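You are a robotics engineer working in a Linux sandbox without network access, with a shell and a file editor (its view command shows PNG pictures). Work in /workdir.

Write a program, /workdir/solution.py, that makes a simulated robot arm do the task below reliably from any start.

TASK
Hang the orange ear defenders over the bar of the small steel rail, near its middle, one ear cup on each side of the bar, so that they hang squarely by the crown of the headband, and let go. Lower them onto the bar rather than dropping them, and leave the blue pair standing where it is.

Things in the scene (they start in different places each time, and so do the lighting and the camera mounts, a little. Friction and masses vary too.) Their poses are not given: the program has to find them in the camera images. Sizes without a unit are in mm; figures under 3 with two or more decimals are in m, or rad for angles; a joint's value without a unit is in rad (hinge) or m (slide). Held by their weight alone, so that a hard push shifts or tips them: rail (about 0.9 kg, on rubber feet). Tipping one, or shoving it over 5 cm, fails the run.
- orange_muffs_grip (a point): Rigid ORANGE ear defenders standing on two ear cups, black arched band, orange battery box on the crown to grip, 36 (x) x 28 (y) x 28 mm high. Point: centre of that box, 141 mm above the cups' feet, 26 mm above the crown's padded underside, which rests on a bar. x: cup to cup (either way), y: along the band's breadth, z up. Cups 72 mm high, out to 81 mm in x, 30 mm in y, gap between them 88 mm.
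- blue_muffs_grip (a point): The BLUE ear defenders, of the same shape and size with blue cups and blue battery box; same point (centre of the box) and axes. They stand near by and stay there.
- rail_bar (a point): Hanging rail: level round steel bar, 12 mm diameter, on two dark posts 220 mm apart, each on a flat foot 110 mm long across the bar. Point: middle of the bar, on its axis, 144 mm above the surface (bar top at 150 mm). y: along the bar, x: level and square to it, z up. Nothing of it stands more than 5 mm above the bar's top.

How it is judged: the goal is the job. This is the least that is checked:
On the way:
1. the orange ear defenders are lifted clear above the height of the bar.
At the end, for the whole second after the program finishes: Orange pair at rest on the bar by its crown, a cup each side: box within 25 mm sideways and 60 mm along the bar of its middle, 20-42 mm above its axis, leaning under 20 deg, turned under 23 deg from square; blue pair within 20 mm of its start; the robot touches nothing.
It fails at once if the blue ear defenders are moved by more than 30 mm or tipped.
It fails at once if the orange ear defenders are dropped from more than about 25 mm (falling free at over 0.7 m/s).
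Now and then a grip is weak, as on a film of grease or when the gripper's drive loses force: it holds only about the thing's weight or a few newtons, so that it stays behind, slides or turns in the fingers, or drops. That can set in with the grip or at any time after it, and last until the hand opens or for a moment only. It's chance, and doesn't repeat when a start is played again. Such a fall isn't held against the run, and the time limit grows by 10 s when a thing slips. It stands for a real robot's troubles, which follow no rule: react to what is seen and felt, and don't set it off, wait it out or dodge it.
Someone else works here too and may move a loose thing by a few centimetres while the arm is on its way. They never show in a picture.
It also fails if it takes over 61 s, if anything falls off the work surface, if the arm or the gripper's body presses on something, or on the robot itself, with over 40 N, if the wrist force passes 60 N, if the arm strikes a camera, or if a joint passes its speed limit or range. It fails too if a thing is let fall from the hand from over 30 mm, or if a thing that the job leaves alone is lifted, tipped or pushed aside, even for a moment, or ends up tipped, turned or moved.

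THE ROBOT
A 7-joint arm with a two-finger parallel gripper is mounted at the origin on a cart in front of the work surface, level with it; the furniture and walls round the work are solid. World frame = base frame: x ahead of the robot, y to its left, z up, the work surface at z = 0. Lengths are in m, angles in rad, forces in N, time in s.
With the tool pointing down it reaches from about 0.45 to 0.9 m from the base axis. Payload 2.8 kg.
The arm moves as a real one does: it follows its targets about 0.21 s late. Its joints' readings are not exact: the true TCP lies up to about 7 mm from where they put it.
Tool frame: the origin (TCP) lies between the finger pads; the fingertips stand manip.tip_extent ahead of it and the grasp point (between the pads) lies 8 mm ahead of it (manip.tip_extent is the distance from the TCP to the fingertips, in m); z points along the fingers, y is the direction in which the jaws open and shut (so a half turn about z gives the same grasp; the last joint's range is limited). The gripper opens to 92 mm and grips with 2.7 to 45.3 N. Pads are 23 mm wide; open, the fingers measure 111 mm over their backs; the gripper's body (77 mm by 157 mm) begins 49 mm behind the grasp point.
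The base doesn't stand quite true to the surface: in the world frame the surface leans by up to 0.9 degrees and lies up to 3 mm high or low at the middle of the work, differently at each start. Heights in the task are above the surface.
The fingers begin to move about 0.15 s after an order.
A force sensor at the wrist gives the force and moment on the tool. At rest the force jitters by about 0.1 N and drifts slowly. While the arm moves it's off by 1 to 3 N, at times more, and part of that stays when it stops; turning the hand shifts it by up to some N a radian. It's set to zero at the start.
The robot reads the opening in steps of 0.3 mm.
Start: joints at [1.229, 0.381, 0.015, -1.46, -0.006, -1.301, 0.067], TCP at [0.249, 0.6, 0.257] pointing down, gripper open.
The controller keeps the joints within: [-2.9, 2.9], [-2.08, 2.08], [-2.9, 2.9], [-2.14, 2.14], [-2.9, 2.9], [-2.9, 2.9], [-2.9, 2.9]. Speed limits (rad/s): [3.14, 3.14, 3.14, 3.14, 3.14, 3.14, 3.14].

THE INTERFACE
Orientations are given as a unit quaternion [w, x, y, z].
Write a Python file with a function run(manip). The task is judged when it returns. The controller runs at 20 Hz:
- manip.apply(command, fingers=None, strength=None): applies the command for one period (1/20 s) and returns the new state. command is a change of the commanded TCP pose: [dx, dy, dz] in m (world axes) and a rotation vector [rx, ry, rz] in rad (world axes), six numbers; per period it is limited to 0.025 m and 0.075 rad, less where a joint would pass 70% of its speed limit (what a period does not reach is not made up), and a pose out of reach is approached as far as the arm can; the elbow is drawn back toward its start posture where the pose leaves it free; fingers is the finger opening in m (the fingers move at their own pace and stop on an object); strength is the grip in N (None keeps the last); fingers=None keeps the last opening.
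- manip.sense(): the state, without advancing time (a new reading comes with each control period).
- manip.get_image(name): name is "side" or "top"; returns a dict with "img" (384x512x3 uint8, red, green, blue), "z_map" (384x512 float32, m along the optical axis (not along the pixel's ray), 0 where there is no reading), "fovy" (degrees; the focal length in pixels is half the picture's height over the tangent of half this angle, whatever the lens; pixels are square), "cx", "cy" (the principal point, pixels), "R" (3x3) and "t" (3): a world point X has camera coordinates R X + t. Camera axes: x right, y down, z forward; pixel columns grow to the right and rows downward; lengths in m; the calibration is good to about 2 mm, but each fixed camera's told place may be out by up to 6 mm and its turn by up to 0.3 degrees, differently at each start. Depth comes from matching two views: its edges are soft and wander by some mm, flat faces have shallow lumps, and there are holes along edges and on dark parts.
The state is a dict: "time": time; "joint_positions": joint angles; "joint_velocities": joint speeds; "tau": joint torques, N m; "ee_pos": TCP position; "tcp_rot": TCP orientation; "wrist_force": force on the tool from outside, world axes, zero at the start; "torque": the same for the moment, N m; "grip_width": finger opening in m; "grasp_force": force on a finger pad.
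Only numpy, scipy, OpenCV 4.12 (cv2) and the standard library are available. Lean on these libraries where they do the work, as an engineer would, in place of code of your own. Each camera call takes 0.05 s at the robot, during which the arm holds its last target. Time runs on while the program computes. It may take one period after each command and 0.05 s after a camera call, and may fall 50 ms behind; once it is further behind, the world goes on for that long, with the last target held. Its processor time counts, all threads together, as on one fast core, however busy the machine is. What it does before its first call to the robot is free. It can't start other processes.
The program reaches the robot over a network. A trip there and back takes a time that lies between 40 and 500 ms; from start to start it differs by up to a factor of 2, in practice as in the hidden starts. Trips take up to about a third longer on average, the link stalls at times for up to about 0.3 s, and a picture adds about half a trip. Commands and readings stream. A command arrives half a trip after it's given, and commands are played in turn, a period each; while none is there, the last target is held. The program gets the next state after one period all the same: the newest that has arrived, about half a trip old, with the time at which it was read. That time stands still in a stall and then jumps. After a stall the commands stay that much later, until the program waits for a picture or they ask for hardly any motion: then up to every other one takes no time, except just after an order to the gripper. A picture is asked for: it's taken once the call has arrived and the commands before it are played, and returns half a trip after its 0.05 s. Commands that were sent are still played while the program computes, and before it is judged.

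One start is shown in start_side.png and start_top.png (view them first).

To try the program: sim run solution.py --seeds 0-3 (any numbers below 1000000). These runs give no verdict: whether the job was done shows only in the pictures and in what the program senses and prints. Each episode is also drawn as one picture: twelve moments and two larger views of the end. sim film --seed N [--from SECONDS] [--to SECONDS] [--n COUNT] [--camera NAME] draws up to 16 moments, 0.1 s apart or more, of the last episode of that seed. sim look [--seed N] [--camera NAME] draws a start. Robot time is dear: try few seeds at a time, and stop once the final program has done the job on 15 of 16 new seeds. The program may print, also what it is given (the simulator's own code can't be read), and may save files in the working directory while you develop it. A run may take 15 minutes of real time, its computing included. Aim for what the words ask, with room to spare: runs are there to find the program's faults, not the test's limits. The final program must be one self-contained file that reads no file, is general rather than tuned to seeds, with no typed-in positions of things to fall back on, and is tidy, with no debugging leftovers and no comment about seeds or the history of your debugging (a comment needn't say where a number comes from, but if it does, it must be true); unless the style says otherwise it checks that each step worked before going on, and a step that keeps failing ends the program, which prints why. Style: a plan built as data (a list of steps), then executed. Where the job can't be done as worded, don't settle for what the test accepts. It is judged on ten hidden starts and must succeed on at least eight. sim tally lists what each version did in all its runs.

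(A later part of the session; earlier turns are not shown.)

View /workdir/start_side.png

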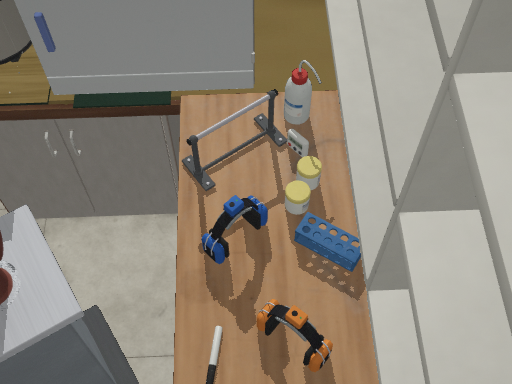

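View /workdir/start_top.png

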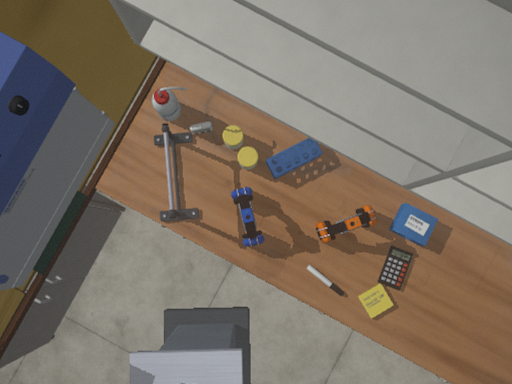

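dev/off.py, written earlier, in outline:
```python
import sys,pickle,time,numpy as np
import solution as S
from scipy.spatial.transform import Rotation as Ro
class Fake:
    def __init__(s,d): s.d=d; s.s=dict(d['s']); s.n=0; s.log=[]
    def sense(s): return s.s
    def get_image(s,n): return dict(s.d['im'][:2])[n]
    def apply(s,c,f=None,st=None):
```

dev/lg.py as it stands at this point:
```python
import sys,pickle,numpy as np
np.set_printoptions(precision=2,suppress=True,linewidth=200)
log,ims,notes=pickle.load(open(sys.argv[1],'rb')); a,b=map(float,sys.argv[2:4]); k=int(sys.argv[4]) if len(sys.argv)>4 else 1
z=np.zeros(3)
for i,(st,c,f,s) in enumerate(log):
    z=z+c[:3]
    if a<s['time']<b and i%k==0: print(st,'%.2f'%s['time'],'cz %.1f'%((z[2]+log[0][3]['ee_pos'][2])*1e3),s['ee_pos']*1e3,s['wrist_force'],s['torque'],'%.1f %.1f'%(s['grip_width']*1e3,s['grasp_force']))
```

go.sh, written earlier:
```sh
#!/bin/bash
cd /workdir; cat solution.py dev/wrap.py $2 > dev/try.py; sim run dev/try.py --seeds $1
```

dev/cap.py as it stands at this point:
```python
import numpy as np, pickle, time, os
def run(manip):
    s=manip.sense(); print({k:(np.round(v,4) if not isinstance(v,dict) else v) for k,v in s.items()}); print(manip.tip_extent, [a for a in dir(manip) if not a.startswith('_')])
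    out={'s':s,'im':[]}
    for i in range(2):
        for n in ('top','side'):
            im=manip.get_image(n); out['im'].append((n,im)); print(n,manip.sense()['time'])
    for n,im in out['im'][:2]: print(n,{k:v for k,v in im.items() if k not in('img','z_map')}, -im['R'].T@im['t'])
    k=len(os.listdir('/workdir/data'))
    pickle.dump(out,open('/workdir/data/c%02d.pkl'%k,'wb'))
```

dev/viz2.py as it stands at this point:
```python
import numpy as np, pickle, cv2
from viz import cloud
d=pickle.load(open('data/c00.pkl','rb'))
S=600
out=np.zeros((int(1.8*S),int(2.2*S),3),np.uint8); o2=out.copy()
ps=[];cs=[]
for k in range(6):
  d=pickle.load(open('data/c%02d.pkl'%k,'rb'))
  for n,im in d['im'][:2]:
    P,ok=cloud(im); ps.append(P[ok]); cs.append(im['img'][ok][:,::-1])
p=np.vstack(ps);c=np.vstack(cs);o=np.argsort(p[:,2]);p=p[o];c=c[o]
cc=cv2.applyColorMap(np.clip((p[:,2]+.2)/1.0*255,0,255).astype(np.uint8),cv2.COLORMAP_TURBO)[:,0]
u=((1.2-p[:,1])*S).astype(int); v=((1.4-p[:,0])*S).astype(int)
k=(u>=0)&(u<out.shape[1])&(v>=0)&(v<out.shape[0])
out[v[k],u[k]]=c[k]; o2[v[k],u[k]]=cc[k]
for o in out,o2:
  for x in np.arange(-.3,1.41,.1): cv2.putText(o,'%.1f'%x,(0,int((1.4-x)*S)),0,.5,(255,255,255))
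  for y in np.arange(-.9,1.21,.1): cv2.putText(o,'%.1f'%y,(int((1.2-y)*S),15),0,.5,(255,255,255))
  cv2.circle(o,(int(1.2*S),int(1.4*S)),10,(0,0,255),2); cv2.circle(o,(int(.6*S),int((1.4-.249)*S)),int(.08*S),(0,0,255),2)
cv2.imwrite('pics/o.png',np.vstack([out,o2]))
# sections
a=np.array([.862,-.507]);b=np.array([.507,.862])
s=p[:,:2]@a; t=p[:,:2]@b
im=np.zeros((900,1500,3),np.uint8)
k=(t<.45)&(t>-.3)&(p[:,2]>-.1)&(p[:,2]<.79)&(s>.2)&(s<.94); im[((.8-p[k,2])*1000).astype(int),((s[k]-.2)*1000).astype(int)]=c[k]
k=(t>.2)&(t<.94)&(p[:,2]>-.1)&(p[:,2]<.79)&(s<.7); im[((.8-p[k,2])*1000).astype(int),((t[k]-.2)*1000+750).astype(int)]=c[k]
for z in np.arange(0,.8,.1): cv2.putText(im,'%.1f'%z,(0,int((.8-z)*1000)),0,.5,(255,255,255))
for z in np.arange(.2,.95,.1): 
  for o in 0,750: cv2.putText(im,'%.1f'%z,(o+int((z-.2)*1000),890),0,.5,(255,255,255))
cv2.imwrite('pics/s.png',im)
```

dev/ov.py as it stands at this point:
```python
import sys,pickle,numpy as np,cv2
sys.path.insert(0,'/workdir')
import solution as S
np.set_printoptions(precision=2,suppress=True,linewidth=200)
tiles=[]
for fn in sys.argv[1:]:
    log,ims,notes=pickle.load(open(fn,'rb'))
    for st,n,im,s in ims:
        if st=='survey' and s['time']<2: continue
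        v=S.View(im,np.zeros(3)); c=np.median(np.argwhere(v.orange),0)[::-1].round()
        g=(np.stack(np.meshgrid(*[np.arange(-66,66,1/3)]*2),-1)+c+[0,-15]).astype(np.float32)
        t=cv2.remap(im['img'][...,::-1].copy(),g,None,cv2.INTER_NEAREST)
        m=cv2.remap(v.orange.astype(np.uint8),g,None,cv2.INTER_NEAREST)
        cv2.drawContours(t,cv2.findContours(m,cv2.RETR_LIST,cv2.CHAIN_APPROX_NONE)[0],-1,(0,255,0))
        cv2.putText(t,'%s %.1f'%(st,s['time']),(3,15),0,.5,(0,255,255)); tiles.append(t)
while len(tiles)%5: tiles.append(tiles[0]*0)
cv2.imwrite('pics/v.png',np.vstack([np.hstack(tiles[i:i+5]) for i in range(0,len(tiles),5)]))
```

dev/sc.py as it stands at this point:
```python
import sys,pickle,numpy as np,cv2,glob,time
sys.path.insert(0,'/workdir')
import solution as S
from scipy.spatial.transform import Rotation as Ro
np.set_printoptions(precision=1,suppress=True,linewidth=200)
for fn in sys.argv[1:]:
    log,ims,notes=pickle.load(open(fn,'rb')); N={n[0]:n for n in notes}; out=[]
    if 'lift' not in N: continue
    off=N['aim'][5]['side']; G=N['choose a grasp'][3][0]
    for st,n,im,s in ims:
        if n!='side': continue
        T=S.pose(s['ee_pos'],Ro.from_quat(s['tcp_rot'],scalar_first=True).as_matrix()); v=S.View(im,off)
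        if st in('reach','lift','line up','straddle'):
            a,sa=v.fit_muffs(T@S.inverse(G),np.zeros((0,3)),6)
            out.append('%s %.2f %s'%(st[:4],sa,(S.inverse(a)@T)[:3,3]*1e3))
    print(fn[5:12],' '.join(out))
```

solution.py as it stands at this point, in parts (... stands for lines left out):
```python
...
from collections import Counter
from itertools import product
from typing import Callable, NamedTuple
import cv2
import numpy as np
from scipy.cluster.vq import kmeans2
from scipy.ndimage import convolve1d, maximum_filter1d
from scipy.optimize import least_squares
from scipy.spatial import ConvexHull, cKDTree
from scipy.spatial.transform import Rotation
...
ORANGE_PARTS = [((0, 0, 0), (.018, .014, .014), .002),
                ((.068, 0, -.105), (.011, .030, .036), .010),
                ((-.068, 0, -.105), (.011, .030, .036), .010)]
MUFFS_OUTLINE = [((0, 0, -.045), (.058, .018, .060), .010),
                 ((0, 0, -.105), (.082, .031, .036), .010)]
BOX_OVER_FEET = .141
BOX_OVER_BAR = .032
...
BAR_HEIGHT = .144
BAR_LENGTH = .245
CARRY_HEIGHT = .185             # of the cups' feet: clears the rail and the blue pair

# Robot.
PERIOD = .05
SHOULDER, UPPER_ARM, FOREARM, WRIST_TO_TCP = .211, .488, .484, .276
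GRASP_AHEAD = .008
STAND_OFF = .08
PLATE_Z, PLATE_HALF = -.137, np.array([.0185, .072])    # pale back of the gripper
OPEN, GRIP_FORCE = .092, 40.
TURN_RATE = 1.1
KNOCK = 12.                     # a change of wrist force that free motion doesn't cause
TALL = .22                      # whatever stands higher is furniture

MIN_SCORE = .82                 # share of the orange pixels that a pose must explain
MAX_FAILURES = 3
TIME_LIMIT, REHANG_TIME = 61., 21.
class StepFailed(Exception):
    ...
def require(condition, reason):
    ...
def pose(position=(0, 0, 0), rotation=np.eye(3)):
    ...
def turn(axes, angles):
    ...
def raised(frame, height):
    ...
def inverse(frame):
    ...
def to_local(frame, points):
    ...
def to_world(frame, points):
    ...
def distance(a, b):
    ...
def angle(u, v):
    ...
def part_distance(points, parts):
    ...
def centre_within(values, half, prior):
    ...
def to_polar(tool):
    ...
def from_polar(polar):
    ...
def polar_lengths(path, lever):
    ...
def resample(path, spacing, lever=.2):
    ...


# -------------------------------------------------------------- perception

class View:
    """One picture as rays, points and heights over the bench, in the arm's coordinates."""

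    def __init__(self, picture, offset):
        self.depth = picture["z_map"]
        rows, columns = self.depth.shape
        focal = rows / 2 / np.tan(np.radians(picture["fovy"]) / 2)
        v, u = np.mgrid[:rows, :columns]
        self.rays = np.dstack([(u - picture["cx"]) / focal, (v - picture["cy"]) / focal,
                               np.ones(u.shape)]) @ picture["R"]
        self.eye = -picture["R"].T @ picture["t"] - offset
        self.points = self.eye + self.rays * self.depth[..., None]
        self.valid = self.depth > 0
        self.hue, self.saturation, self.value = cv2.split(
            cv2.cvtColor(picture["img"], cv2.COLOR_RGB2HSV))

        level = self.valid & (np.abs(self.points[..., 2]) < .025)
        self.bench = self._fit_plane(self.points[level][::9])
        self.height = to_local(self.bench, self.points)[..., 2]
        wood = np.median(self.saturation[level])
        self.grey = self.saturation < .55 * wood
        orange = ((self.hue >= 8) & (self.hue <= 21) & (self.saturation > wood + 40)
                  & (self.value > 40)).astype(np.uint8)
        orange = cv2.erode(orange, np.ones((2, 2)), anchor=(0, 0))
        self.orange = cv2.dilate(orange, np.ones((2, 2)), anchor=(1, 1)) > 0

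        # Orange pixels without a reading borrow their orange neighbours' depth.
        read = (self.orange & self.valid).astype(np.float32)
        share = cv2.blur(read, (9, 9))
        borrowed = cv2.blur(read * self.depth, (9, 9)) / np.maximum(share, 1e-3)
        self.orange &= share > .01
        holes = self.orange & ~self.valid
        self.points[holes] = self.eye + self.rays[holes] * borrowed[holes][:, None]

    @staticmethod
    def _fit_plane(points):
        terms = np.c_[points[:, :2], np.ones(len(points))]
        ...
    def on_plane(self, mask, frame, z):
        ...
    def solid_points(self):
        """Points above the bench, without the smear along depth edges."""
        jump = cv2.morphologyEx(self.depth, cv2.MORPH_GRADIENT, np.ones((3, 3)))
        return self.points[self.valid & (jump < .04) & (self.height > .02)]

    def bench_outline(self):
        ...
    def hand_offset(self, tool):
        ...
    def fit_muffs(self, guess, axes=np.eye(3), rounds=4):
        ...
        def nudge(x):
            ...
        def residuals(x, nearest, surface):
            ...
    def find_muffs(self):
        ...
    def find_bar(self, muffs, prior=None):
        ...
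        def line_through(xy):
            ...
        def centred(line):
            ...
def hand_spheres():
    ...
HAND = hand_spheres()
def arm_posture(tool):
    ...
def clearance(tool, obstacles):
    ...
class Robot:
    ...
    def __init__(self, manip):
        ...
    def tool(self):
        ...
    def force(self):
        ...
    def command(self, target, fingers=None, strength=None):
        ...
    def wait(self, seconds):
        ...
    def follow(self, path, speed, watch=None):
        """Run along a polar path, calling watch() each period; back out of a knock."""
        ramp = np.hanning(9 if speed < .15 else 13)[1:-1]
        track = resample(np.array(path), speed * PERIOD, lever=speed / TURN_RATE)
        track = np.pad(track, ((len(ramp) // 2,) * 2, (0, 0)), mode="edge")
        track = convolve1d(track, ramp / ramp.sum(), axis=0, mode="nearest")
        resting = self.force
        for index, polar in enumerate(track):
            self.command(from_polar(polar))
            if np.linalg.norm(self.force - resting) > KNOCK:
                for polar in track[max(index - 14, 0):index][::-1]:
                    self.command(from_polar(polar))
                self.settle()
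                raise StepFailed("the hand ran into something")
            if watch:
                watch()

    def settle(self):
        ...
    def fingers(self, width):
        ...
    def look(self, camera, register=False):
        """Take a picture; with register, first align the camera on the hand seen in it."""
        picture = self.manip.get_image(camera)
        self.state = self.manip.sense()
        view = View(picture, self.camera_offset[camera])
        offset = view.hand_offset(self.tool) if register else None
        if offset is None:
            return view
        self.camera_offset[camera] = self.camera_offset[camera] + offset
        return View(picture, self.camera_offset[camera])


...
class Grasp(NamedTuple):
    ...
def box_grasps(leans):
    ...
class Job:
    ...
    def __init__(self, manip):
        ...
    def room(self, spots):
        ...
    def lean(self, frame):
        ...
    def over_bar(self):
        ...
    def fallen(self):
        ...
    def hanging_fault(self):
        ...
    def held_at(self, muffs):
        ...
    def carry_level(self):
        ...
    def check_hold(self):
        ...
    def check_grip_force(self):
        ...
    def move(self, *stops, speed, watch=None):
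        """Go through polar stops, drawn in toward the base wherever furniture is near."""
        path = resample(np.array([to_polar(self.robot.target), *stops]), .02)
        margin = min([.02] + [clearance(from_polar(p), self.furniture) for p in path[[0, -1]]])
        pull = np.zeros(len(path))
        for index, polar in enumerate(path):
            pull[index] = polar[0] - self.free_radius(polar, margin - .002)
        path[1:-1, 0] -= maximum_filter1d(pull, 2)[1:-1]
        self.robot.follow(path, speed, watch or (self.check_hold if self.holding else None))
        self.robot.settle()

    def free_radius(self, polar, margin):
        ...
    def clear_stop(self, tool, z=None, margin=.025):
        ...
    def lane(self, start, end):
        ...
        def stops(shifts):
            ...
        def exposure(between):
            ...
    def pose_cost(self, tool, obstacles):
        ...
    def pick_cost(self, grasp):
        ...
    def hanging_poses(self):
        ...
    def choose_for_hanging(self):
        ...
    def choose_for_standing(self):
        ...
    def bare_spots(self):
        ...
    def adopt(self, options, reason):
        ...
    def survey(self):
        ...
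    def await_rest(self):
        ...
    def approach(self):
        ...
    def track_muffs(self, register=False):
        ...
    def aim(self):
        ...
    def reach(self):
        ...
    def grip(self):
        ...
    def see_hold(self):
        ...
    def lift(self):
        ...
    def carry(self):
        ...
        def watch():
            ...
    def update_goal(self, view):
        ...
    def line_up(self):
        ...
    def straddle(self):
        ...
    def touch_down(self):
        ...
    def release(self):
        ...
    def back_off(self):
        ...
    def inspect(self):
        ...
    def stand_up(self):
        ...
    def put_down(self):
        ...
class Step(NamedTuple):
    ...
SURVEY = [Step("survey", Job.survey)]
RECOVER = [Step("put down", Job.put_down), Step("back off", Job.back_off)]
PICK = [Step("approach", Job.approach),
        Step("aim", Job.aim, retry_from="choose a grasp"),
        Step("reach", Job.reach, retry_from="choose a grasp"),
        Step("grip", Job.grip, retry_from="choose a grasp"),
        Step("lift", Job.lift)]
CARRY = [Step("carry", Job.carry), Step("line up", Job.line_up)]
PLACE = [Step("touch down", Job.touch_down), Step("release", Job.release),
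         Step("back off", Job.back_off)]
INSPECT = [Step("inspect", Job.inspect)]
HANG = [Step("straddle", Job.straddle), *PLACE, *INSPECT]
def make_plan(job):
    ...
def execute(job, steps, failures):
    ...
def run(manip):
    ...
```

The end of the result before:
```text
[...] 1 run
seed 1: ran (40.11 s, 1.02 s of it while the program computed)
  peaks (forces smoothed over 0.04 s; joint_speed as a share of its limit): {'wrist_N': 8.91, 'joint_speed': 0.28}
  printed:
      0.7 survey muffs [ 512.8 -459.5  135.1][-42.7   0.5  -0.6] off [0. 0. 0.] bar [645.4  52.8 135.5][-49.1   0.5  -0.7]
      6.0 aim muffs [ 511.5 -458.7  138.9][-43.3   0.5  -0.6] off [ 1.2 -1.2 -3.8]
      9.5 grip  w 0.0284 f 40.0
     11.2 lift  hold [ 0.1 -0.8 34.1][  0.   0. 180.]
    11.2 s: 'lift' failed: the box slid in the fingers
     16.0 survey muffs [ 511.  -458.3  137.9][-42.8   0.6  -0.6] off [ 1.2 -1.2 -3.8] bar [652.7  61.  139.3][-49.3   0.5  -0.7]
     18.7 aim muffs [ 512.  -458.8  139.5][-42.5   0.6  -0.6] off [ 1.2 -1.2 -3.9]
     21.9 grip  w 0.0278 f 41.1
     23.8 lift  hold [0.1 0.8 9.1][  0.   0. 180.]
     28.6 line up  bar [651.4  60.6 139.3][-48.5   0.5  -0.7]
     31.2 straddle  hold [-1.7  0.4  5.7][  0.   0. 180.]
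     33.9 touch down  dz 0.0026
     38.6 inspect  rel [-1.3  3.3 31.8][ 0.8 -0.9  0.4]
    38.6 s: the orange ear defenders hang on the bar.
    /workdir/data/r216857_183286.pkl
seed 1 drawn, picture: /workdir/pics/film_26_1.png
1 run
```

```bash
cd /workdir; cat > dev/chk.py <<'E'
from off import *
log,ims,notes=pickle.load(open('data/r216681_177349.pkl','rb'))
f=Fake({'s':ims[0][3],'im':[(n,im) for _,n,im,_ in ims[:2]]}); j=S.Job(f); j.survey()
P=lambda s:S.pose(s['ee_pos'],Ro.from_quat(s['tcp_rot'],scalar_first=True).as_matrix())
for st,c,_,s in log[-8:]: print('%.2f %.4f'%(s['time'],S.clearance(P(s),j.furniture)),S.arm_posture(P(s))[1],s['joint_positions'])
import glob
for fn in sorted(glob.glob('data/r*.pkl')):
    log,ims,notes=pickle.load(open(fn,'rb')); f=Fake({'s':ims[0][3],'im':[(n,im) for _,n,im,_ in ims[:2]]}); j=S.Job(f); j.survey()
    c=[S.clearance(P(s),j.furniture) for _,_,_,s in log]; print(fn,'%.3f'%min(c),log[int(np.argmin(c))][0],end=' | ')
E
python3 dev/chk.py
python3 - <<'E'
s=open('solution.py').read()
a='''        margin = min([.02] + [clearance(from_polar(p), self.furniture) for p in path[[0, -1]]])
'''
b='''        first, last = (clearance(from_polar(polar), self.furniture) for polar in path[[0, -1]])
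        require(last > 0, "the furniture is in the way")
        margin = min(.02, first, last)
'''
assert a in s; open('solution.py','w').write(s.replace(a,b))
E
cat > dev/topple.py <<'E'
def _top(job):
    del HOOK['carry']
    r=job.robot; m=r.target@inverse(job.grasp.tool)
    sg=1 if m[:3,1]@[-.9,-.3,0]<0 else -1
    g=pose((0,.0,-.016))@m@pose((0,0,-.11))@turn('x',sg*.75)@pose((0,0,.11))
    job.move(to_polar(g@job.grasp.tool),speed=.15); r.fingers(OPEN); job.holding=False
    job.move(to_polar(r.target@pose((0,0,-.05))),speed=.2)
    raise StepFailed('toppled')
HOOK['carry']=_top
E
dev/go.sh 2 dev/topple.py; dev/go.sh 6 dev/topple.py
```

```text
11.72 0.0600 [ 0.096  1.239 -0.68 ] [-0.651  0.503 -0.01  -1.478  0.106 -1.239 -0.625]
11.76 0.0600 [ 0.113  1.257 -0.695] [-0.667  0.514 -0.002 -1.464  0.12  -1.258 -0.638]
11.81 0.0553 [ 0.134  1.28  -0.714] [-0.687  0.529  0.007 -1.446  0.137 -1.281 -0.655]
11.87 0.0453 [ 0.158  1.309 -0.736] [-0.711  0.547  0.019 -1.423  0.157 -1.31  -0.673]
11.90 0.0400 [ 0.172  1.326 -0.748] [-0.725  0.558  0.026 -1.41   0.168 -1.327 -0.683]
11.96 0.0311 [ 0.197  1.357 -0.768] [-0.749  0.578  0.039 -1.386  0.187 -1.357 -0.699]
11.99 0.0238 [ 0.211  1.374 -0.778] [-0.763  0.589  0.046 -1.373  0.198 -1.375 -0.707]
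12.06 0.0105 [ 0.238  1.411 -0.799] [-0.79   0.613  0.061 -1.345  0.218 -1.41  -0.723]
data/r215781_177349.pkl 0.046 carry | data/r215803_183286.pkl 0.040 approach | data/r215981_181333.pkl 0.023 approach | data/r215985_170344.pkl 0.033 reach | data/r215991_180156.pkl 0.058 approach | data/r215992_179044.pkl 0.019 carry | data/r216069_206894.pkl 0.024 carry | data/r216104_184149.pkl 0.060 approach | data/r216125_176161.pkl 0.057 approach | data/r216126_211378.pkl 0.060 approach | data/r216261_180156.pkl 0.058 approach | data/r216311_179044.pkl -0.000 approach | data/r216578_179044.pkl 0.018 carry | data/r216582_180156.pkl 0.058 approach | data/r216582_211378.pkl 0.060 approach | data/r216591_206894.pkl 0.023 approach | data/r216681_177349.pkl 0.010 carry | data/r216750_180156.pkl 0.058 approach | data/r216857_183286.pkl 0.040 approach | seed 2: stopped at 61.00 s: out of time (61.0 s, 1.35 s of it while the program computed)
  peaks (forces smoothed over 0.04 s; joint_speed as a share of its limit): {'wrist_N': 22.34, 'joint_speed': 0.42}; upsets: ['orange_muffs was moved 19 mm at 7.2 s']
  printed:
      0.7 survey muffs [ 495.9 -409.8  137.4][95.3 -0.8 -0.5] off [0. 0. 0.] bar [639.2  32.7 148.9][-83.3   0.8   0.5]
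      6.5 aim muffs [ 491.8 -416.5  136.4][95.  -0.8 -0.5] off [3.5 6.  1.8]
    8.9 s: 'reach' failed: the box is not between the fingers
     11.0 aim muffs [ 508.3 -425.7  136.9][95.1 -0.8 -0.5] off [3.5 6.2 0.9]
     14.3 grip  w 0.0278 f 40.0
     16.2 lift  hold [-0.4  1.   9.7][180.   0. 180.]
    21.4 s: 'carry' failed: toppled
     26.2 survey muffs [ 356.1 -438.2   24.7][ 94.2  -1.3 -90.3] off [3.5 6.2 0.9] bar [636.5  26.8 147.7][-83.3   0.8   0.5]
     26.2 choose a grasp  (0.036, 1.05) [  0.  -10.4   6. ][-90.   60.2 180. ] goal [ 375.2 -420.2  136.6][90.  -0.8 -0.4]
     30.6 aim muffs [ 355.9 -438.3   24.2][ 94.4  -1.3 -90.3] off [3.5 6.2 0.9]
     33.7 grip  w 0.0365 f 43.7
     35.7 lift  hold [  0.  -10.4   6. ][-90.   60.2 180. ]
    35.7 s: 'lift' failed: the hand ran into something
     41.1 survey muffs [ 354.4 -432.1   24.4][ 91.3  -0.6 -90.7] off [3.5 6.2 0.9] bar [636.   26.8 147.7][-83.3   0.8   0.5]
     41.1 choose a grasp  (0.036, 1.3) [  0.  -11.6   3.2][-90.   74.5 180. ] goal [ 373.5 -434.1  136.3][90.  -0.8 -0.4]
     44.3 aim muffs [ 355.9 -432.6   23.9][ 91.9  -0.6 -90.7] off [2.5 6.1 1. ]
     47.4 grip  w 0.0362 f 39.7
     49.3 lift  hold [-2.4 -5.3  3. ][ -90.    69.9 -180. ]
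     56.8 stand up  hold [1.5 6.  5.6][-90.   69.9 180. ]
    56.8 s: 'stand up' failed: the ear defenders are not seen in the hand
    /workdir/data/r217019_170344.pkl
seed 2 drawn, picture: /workdir/pics/film_27_2.png
1 run
seed 6: ran (44.05 s, 0.84 s of it while the program computed)
  peaks (forces smoothed over 0.04 s; joint_speed as a share of its limit): {'wrist_N': 14.46, 'joint_speed': 0.34}
  printed:
      0.6 survey muffs [ 547.8 -194.6  139. ][128.2  -0.3   0.2] off [0. 0. 0.] bar [659.   34.5 143.9][-72.2   0.2  -0.3]
      5.5 aim muffs [ 543.6 -200.3  138.3][128.4  -0.3   0.2] off [3.9 4.1 0.6]
      8.6 grip  w 0.0278 f 51.7
     10.3 lift  hold [-0.2  1.5  8. ][180.   0. 180.]
    13.3 s: 'carry' failed: the hand ran into something
     22.2 survey muffs [ 542.6 -201.6  139. ][-51.7   0.3  -0.2] off [3.9 4.1 0.6] bar [654.9  30.4 143.4][-72.2   0.2  -0.3]
     24.7 aim muffs [ 542.7 -202.7  139.7][-51.8   0.3  -0.2] off [3.7 4.8 0.4]
     27.6 grip  w 0.0278 f 51.2
     29.2 lift  hold [-1.  -1.4  7.2][  0.   0. 180.]
     32.9 line up  bar [655.8  30.2 143.7][-71.6   0.2  -0.3]
     35.3 straddle  hold [-0.8 -2.2  8.9][  0.   0. 180.]
     38.2 touch down  dz -0.0023
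     42.6 inspect  rel [-0.6  0.6 29.8][-0.7 -0.5 -0.3]
    42.6 s: the orange ear defenders hang on the bar.
    /workdir/data/r217198_211378.pkl
seed 6 drawn, picture: /workdir/pics/film_28_6.png
1 run
```

```bash
cd /workdir; python3 dev/ov.py data/r217019_170344.pkl; python3 dev/lg.py data/r217019_170344.pkl 33 35.5 3;  python3 dev/lg.py data/r217019_170344.pkl 47 58 6;  a=$(sim film --seed 2 --from 47 --to 60 --n 12 | cut -d' ' -f2); cp $a pics/a.png
```

View /workdir/pics/v.png

View /workdir/pics/a.png

```text
grip 33.06 cz 34.0 [ 348.7  -439.18   36.09] [-2.55 -0.32  8.94] [ 0.51 -0.11  0.13] 91.7 3.9
grip 33.17 cz 34.0 [ 348.86 -439.03   36.1 ] [-2.5   0.93  8.39] [ 0.69 -0.12  0.19] 90.5 3.9
grip 33.36 cz 34.0 [ 352.98 -436.61   36.45] [-0.05  1.28 10.83] [ 0.7  -0.67  0.07] 51.2 5.2
grip 33.51 cz 34.0 [ 353.35 -436.4    36.59] [-0.23  2.08 12.48] [ 0.66 -0.87  0.2 ] 36.5 43.7
grip 33.65 cz 34.0 [ 353.4  -436.38   36.61] [-0.05  2.09 12.72] [ 0.65 -0.86  0.18] 36.5 43.7
lift 33.82 cz 34.1 [ 353.34 -436.41   36.6 ] [-0.25  2.07 12.37] [ 0.65 -0.86  0.19] 36.5 43.7
lift 33.96 cz 38.3 [ 353.35 -436.41   36.59] [-0.39  1.96 12.57] [ 0.66 -0.85  0.19] 36.5 43.7
lift 34.08 cz 48.3 [ 353.37 -436.44   36.63] [-0.28  2.22 12.68] [ 0.67 -0.87  0.19] 36.5 43.7
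lift 34.27 cz 57.0 [ 353.4  -436.38   36.63] [-0.82  1.51 11.84] [ 0.53 -0.7   0.16] 36.5 43.7
lift 34.41 cz 59.0 [ 352.43 -436.16   37.5 ] [0.55 0.38 0.32] [ 0.08  0.11 -0.02] 36.5 40.0
lift 34.47 cz 57.0 [ 350.59 -436.39   38.86] [-0.23 -0.42 -2.06] [ 0.01  0.5  -0.04] 36.5 39.6
lift 34.72 cz 48.3 [ 349.52 -437.54   52.98] [-0.65 -0.91 -2.81] [-0.09  0.72  0.01] 36.5 39.5
lift 34.87 cz 38.3 [ 349.71 -438.27   57.08] [-0.55 -0.44 -2.4 ] [-0.09  0.74 -0.  ] 36.5 39.5
lift 35.01 cz 34.1 [ 349.78 -438.58   57.3 ] [-0.97  0.12 -2.87] [-0.06  0.76  0.04] 36.5 39.4
lift 35.16 cz 34.0 [ 350.57 -440.38   52.51] [-0.64 -0.59 -2.87] [-0.09  0.73  0.  ] 36.5 39.5
lift 35.30 cz 34.0 [ 350.73 -440.01   43.67] [-0.84 -0.2  -3.07] [-0.09  0.78 -0.  ] 36.5 39.5
lift 35.46 cz 34.0 [ 350.54 -439.46   37.9 ] [-1.83 -0.38  2.77] [0.17 0.22 0.04] 36.5 41.3
grip 47.12 cz 34.9 [ 352.47 -432.69   35.08] [-0.67  0.06  0.11] [0.01 0.13 0.  ] 67.7 0.1
lift 47.45 cz 34.9 [ 352.4  -433.07   35.11] [-0.46 -0.49  0.84] [-0.1   0.13 -0.03] 36.2 39.7
lift 47.75 cz 45.6 [ 352.39 -433.08   35.07] [-0.87 -0.97  1.13] [-0.09  0.14 -0.09] 36.2 39.7
lift 48.04 cz 59.8 [ 351.93 -432.61   35.81] [ 0.02 -0.88 -1.76] [-0.11  0.27 -0.07] 36.2 39.6
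lift 48.35 cz 59.9 [ 351.11 -431.21   52.01] [-0.2  -0.4  -2.21] [-0.04  0.51  0.  ] 36.2 39.5
lift 48.64 cz 59.9 [ 352.05 -432.34   59.18] [-0.58 -0.16 -2.62] [-0.04  0.53 -0.  ] 36.2 39.5
stand up 49.39 cz 60.0 [ 352.37 -432.63   60.1 ] [-0.52 -0.2  -2.79] [-0.04  0.53  0.  ] 36.2 39.5
stand up 49.67 cz 81.6 [ 352.45 -432.68   60.09] [-0.38 -0.24 -2.89] [-0.03  0.53 -0.  ] 36.2 39.5
stand up 50.00 cz 138.9 [ 352.47 -432.62   66.89] [-0.15 -0.48 -3.4 ] [-0.04  0.56 -0.  ] 36.2 39.5
stand up 50.28 cz 198.2 [ 352.64 -433.17  104.43] [-0.34 -0.52 -2.31] [-0.03  0.54 -0.  ] 36.2 39.5
stand up 50.60 cz 255.8 [ 352.86 -433.17  165.08] [ 0.04  0.06 -2.41] [-0.03  0.52  0.  ] 36.2 39.5
stand up 50.89 cz 283.1 [ 352.68 -433.06  222.5 ] [-0.14 -0.02 -3.36] [-0.03  0.53  0.01] 36.2 39.5
stand up 51.20 cz 291.4 [ 349.98 -433.13  270.62] [-0.66 -0.67 -3.33] [-0.05  0.46 -0.01] 36.2 39.5
stand up 51.48 cz 299.6 [ 349.76 -428.04  287.93] [-1.13 -0.08 -2.75] [-0.03  0.32 -0.  ] 36.2 39.5
stand up 51.79 cz 307.8 [ 350.75 -423.07  296.57] [-0.63  0.76 -2.95] [-0.01  0.14 -0.  ] 36.2 39.5
stand up 52.09 cz 316.0 [ 350.28 -418.9   304.4 ] [ 0.62 -0.26 -2.4 ] [-0.03 -0.14 -0.01] 36.2 39.5
stand up 52.39 cz 324.1 [ 350.02 -414.12  312.05] [-0.66 -0.01 -3.01] [-0.04 -0.35  0.01] 36.2 39.5
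stand up 52.67 cz 332.3 [ 349.73 -409.72  319.06] [-0.66 -0.33 -3.1 ] [-0.02 -0.56 -0.01] 36.2 39.6
stand up 52.98 cz 337.5 [ 348.41 -405.23  327.23] [ 1.09 -0.51 -2.94] [-0.03 -0.74 -0.02] 36.2 39.6
stand up 53.30 cz 337.8 [ 347.29 -401.12  334.89] [-0.95 -0.73 -2.66] [-0.02 -0.87 -0.02] 36.2 39.6
stand up 53.58 cz 337.8 [ 346.77 -399.79  337.55] [-0.35  0.   -2.97] [-0.01 -0.93 -0.02] 36.2 39.6
stand up 54.33 cz 330.0 [ 346.59 -399.58  338.06] [-0.4  -0.46 -2.8 ] [-0.   -0.94 -0.01] 36.2 39.6
stand up 54.64 cz 282.9 [ 346.54 -399.85  336.76] [ 0.28  0.16 -2.52] [-0.   -0.92 -0.01] 36.2 39.6
stand up 54.95 cz 228.1 [ 340.12 -397.8   308.03] [-0.8  -0.29 -2.48] [-0.01 -0.92 -0.01] 36.2 39.6
stand up 55.23 cz 182.5 [ 336.1  -395.15  259.59] [-0.45 -0.69 -2.92] [ 0.01 -0.94 -0.04] 36.2 39.6
stand up 55.55 cz 157.7 [ 347.34 -409.33  207.07] [-0.37 -0.38 -3.  ] [-0.02 -0.95 -0.01] 36.2 39.6
stand up 55.85 cz 157.1 [ 362.86 -427.62  169.01] [-0.23  0.18 -2.39] [-0.03 -1.01 -0.01] 36.2 39.6
stand up 56.14 cz 157.1 [ 366.98 -431.8   159.01] [-0.66  0.63  1.22] [ 0.38 -0.29 -0.15] 36.2 39.4
put down 56.88 cz 157.1 [ 367.17 -432.2   158.15] [-0.26  1.38  4.77] [ 0.65  0.25 -0.17] 36.2 38.7
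put down 57.18 cz 157.1 [ 367.13 -432.27  158.01] [-0.65  1.18  4.8 ] [ 0.67  0.28 -0.18] 36.2 38.7
put down 57.48 cz 156.5 [ 367.15 -432.27  158.02] [-0.44  1.02  4.76] [ 0.67  0.28 -0.19] 36.2 38.7
put down 57.79 cz 153.1 [ 367.13 -432.26  157.99] [-0.49  0.97  5.12] [ 0.69  0.3  -0.18] 36.2 38.7
```

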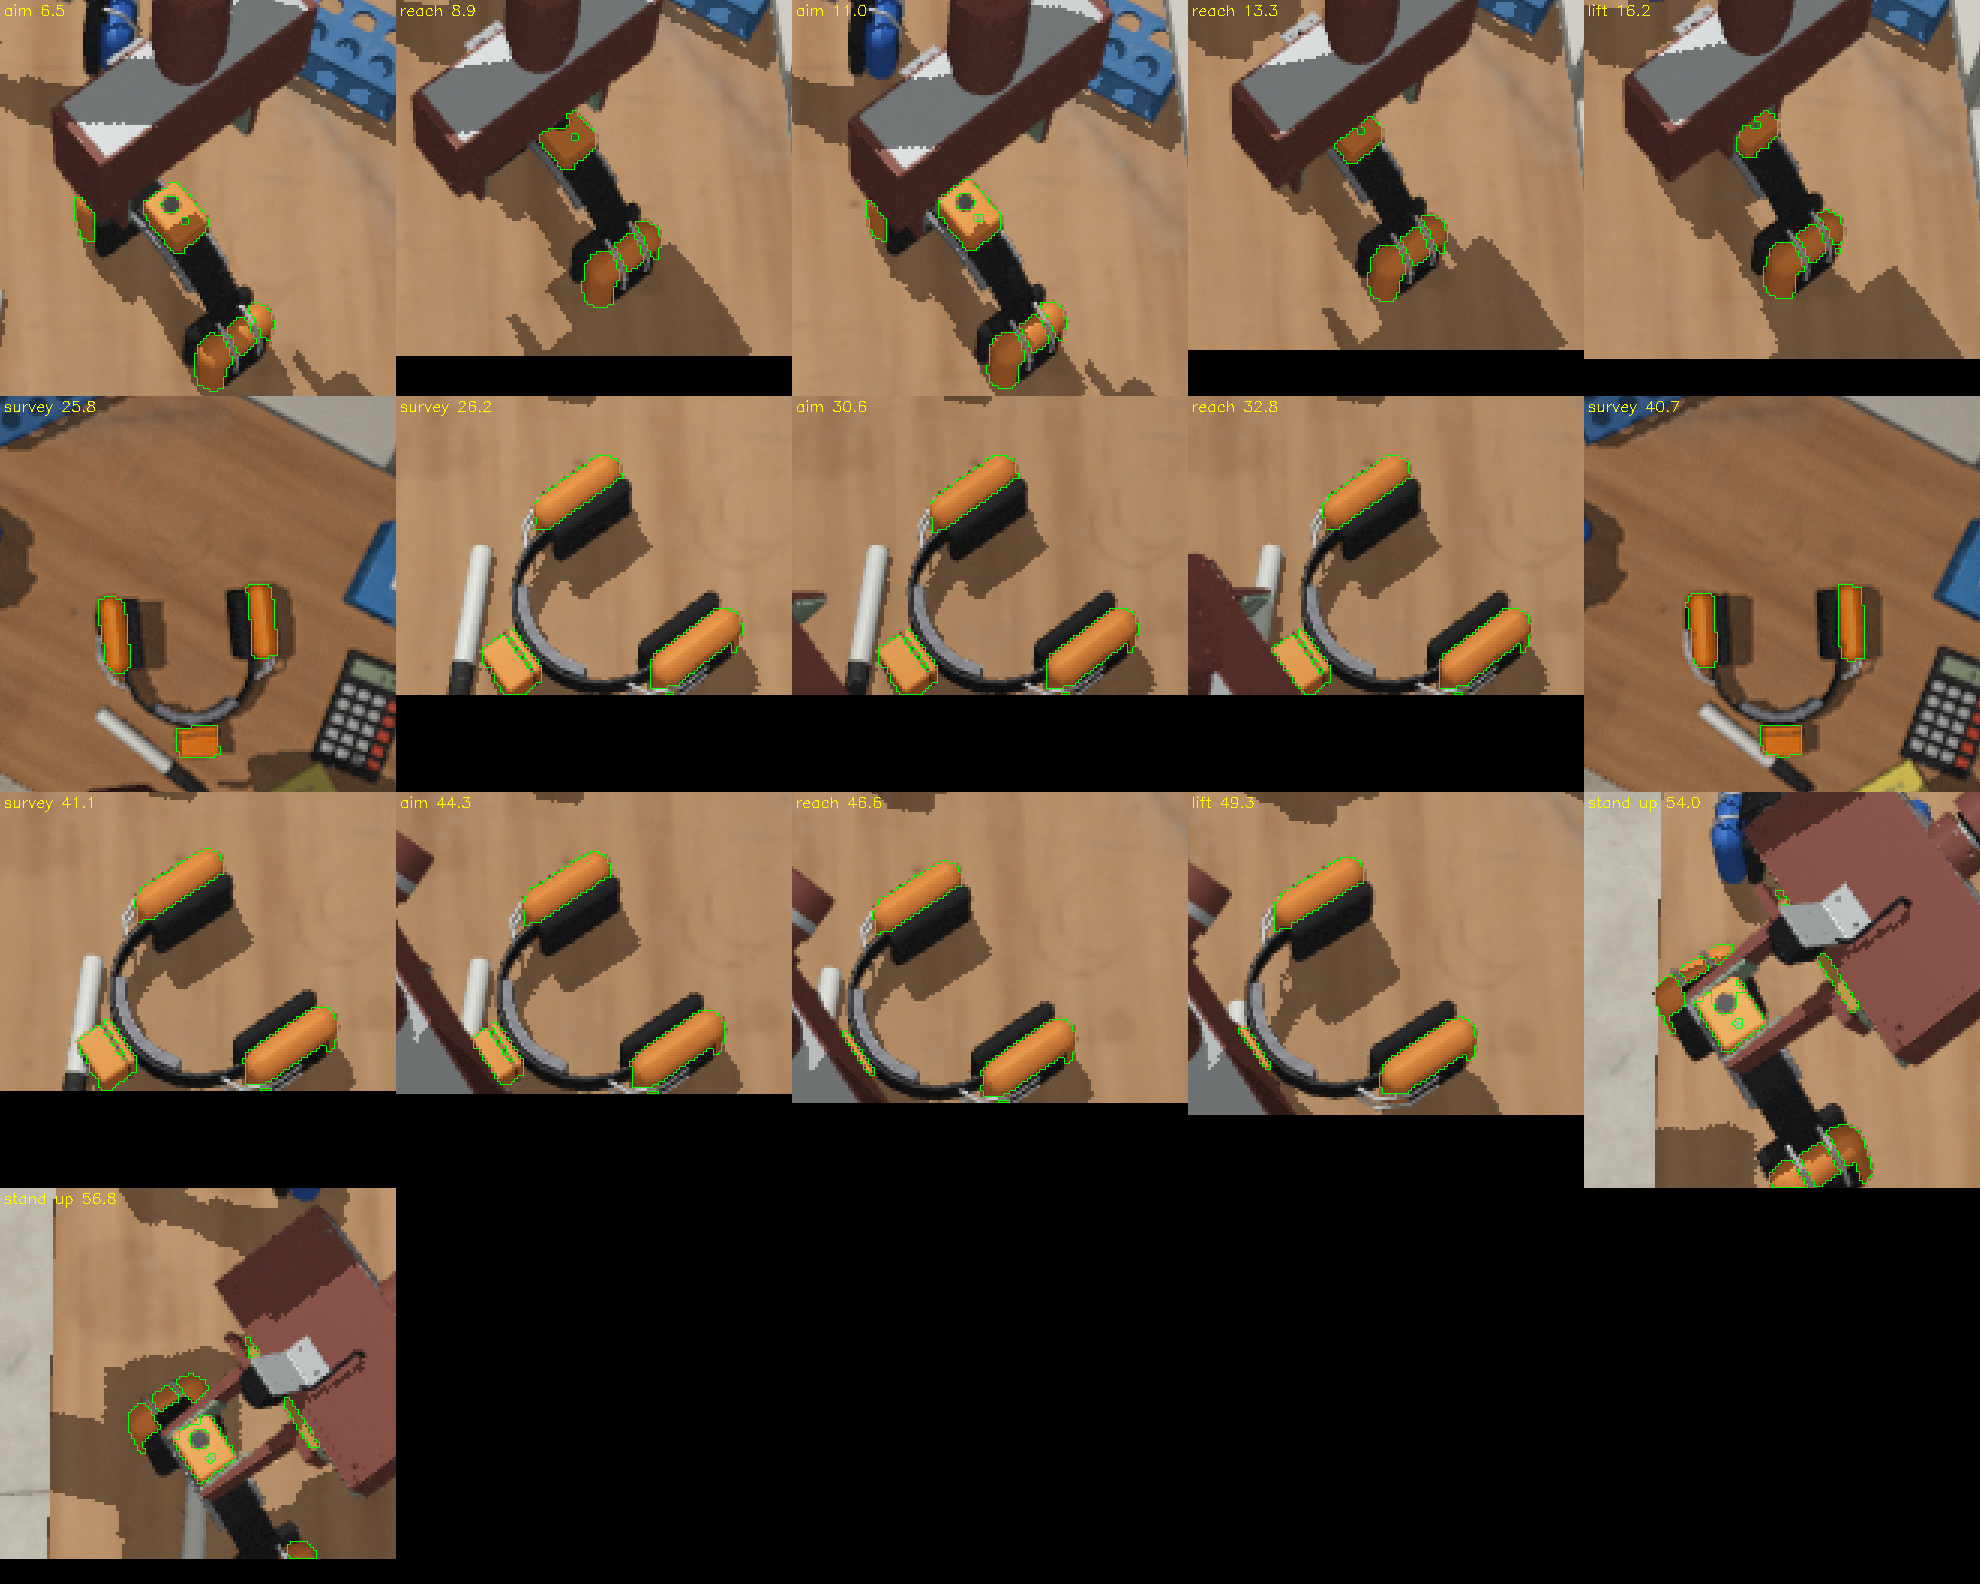

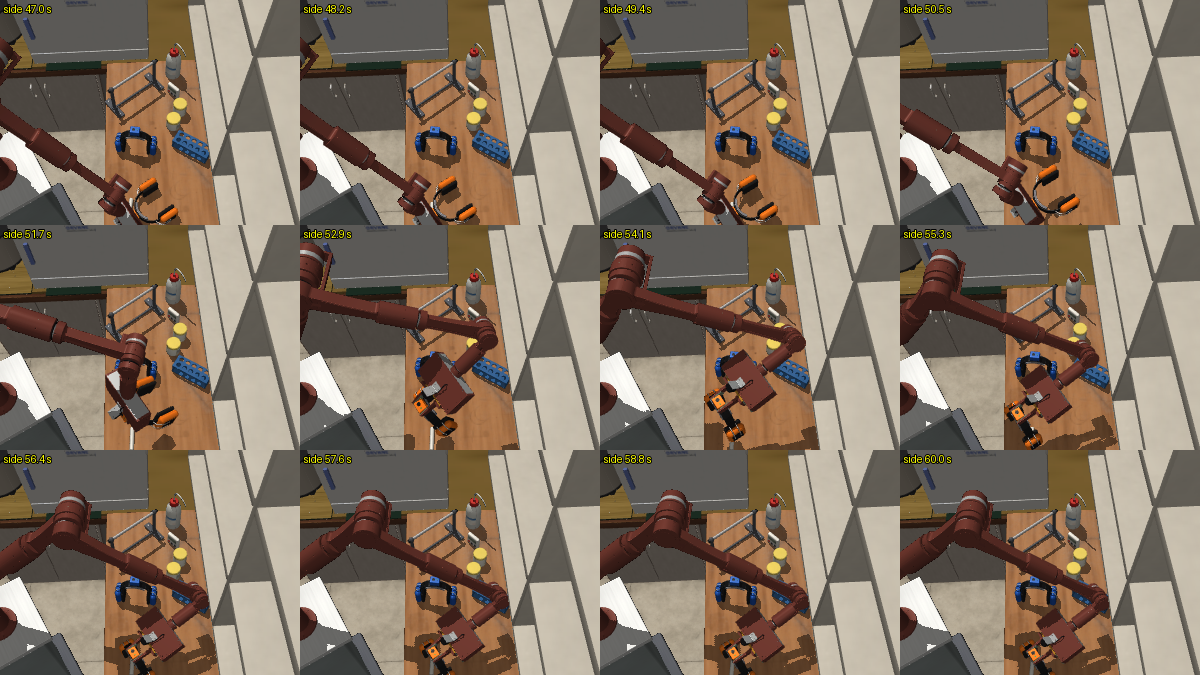

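```bash
cd /workdir; python3 - <<'E'
s=open('solution.py').read()
def rep(a,b):
    global s
    assert s.count(a)==1,a
    s=s.replace(a,b)
rep("def __init__(self, picture, offset):","def __init__(self, picture, offset, tool):")
rep('''        wood = np.median(self.saturation[level])
        self.grey = self.saturation < .55 * wood
''','''        wood = np.median(self.saturation[level])
        self.grey = self.saturation < .55 * wood
        self.wooden = ((np.abs(self.saturation - wood) < 40)
                       & (np.abs(self.hue - np.median(self.hue[level])) < 5))
''')
rep('''        self.points[holes] = self.eye + self.rays[holes] * borrowed[holes][:, None]
''','''        self.points[holes] = self.eye + self.rays[holes] * borrowed[holes][:, None]
        # The gripper's brass guide passes for orange.
        self.orange[self.orange] = part_distance(to_local(tool, self.points[self.orange]),
                                                 GRIPPER_BODY) > 0
''')
rep('''        return self.points[self.valid & (jump < .04) & (self.height > .02)]
''','''        return self.points[self.valid & (jump < .04)
                           & (self.height > np.where(self.wooden, .025, .006))]
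''')
rep('''PLATE_Z, PLATE_HALF''','''GRIPPER_BODY = [((0, 0, -.085), (.04, .09, .06), 0)]            # with a margin
PLATE_Z, PLATE_HALF''')
s=s.replace("View(picture, self.camera_offset[camera])","View(picture, self.camera_offset[camera], self.tool)")
rep("if np.linalg.norm(self.force - resting) > KNOCK:","if min(np.linalg.norm(self.force - resting), np.linalg.norm(self.force)) > KNOCK:")
open('solution.py','w').write(s)
E
sed -i 's/S.View(im,np.zeros(3))/S.View(im,np.zeros(3),S.pose(s["ee_pos"],S.Rotation.from_quat(s["tcp_rot"],scalar_first=True).as_matrix()))/' dev/ov.py; sed -i 's/S.View(im,off)/S.View(im,off,T)/' dev/sc.py dev/ev.py
python3 dev/sc.py data/r216126*.pkl data/r215992* data/r216104*
cat > dev/cl.py <<'E'
from off import *
import cv2
tiles=[]
for k in range(6):
    f=Fake(pickle.load(open('data/c%02d.pkl'%k,'rb'))); j=S.Job(f); j.survey(); j.choose_for_hanging()
    g=np.stack(np.meshgrid(np.arange(1,.2,-.002),np.arange(.35,-.75,-.002),indexing='ij'),-1)
    r=j.room(g.reshape(-1,2)).reshape(g.shape[:2]); t=cv2.applyColorMap(np.clip(r*2000,0,255).astype(np.uint8),cv2.COLORMAP_TURBO); t[r<.004]=0
    a=S.to_polar(j.held_at(j.muffs)); b=S.to_polar(j.held_at(j.goal)); p=np.array([a,*j.lane(a,b),b])
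    xy=p[:,:1]*np.c_[np.cos(p[:,1]),np.sin(p[:,1])]; cv2.polylines(t,[np.c_[(.35-xy[:,1])*500,(1-xy[:,0])*500].astype(np.int32)],False,(255,255,255),2); tiles.append(t); print(j.grasp[1:],j.pick_cost(j.grasp))
cv2.imwrite('pics/s.png',np.vstack([np.hstack(tiles[:3]),np.hstack(tiles[3:])]))
E
python3 dev/cl.py; dev/go.sh 4 dev/topple.py
```

View /workdir/pics/s.png

```text
r216126 reac 1.00 [ 0.6 -0.3  7.4] reac 0.99 [-0.1 -0.   8.2] lift 0.99 [-0.6  0.8  8.8] reac 1.00 [-0.  -0.3  8.6] lift 1.00 [-0.1  0.8  8.1] line 1.00 [1.5 1.4 7.5] stra 0.98 [1.  2.3 9.1]
r215992 reac 0.97 [ 0.2 -0.5  8.4] lift 0.96 [0.3 1.4 7.8] line 1.00 [-1.7  1.7  8. ] stra 0.98 [-1.2  1.8  7.8]
r216104 reac 0.99 [-4.5 17.7 11.3] reac 1.00 [1.5 1.2 5.5] lift 0.98 [ 1.1 -0.4  6.8] line 1.00 [ 4.4 -1.2  8.8] stra 0.99 [ 4.3 -3.6  7.2]
(0.028, 0) 0.008929425483674201
(0.028, 0) 0.017937841927749994
(0.028, 0) 1.6652294929102657e-05
(0.028, 0) 0.010909835951058901
(0.028, 0) 0.009800945415465353
(0.028, 0) 0.032505418469765915
seed 4: stopped at 61.00 s: out of time (61.0 s, 0.97 s of it while the program computed)
  peaks (forces smoothed over 0.04 s; joint_speed as a share of its limit): {'wrist_N': 9.21, 'joint_speed': 0.37}
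  printed:
      0.6 survey muffs [ 525.4 -423.9  137.4][-71.4   0.3  -0.5] off [0. 0. 0.] bar [671.9  39.6 142. ][-83.7   0.2  -0.6]
      6.0 aim muffs [ 532.4 -423.4  142.1][-71.1   0.3  -0.5] off [-1.6 -0.6 -2.3]
      9.0 grip  w 0.0278 f 41.9
     10.7 lift  hold [0.2 1.1 7.8][  0.   0. 180.]
    15.4 s: 'carry' failed: toppled
     19.4 survey muffs [ 371.5 -476.8   32.6][-72.5   0.4  87. ] off [-1.6 -0.6 -2.3] bar [675.6  40.7 144. ][-83.8   0.2  -0.7]
     19.4 choose a grasp  (0.036, 0.8) [0.  8.6 8.4][-90.  -45.8 180. ] goal [ 433.1 -477.1  142.9][-30.    0.6  -0.2]
     23.8 aim muffs [ 379.2 -476.9   35.7][-71.3   0.4  87. ] off [-1.6 -0.6 -2.3]
     26.9 grip  w 0.0362 f 39.5
     28.6 lift  hold [3.  9.2 9.3][ -90.   -45.8 -180. ]
     36.8 stand up  hold [ 0.9  1.9 16.5][ -90.   -45.8 -180. ]
     39.7 touch down  dz 0.0013
     44.8 survey muffs [ 428.2 -476.1  139.2][150.1  -0.6   0.3] off [-1.6 -0.6 -2.3] bar [675.6  40.7 143.9][-83.8   0.2  -0.7]
     48.2 aim muffs [ 437.1 -476.3  143.9][150.6  -0.6   0.3] off [-2.6 -0.  -3.1]
     51.0 grip  w 0.0278 f 44.8
     52.7 lift  hold [0.6 1.9 9. ][180.   0. 180.]
     59.4 line up  bar [675.7  39.4 144.7][-83.8   0.1  -0.6]
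     60.9 straddle  hold [5.  0.5 7. ][180.   0. 180.]
    /workdir/data/r217435_179044.pkl
seed 4 drawn, picture: /workdir/pics/film_29_4.png
1 run
```

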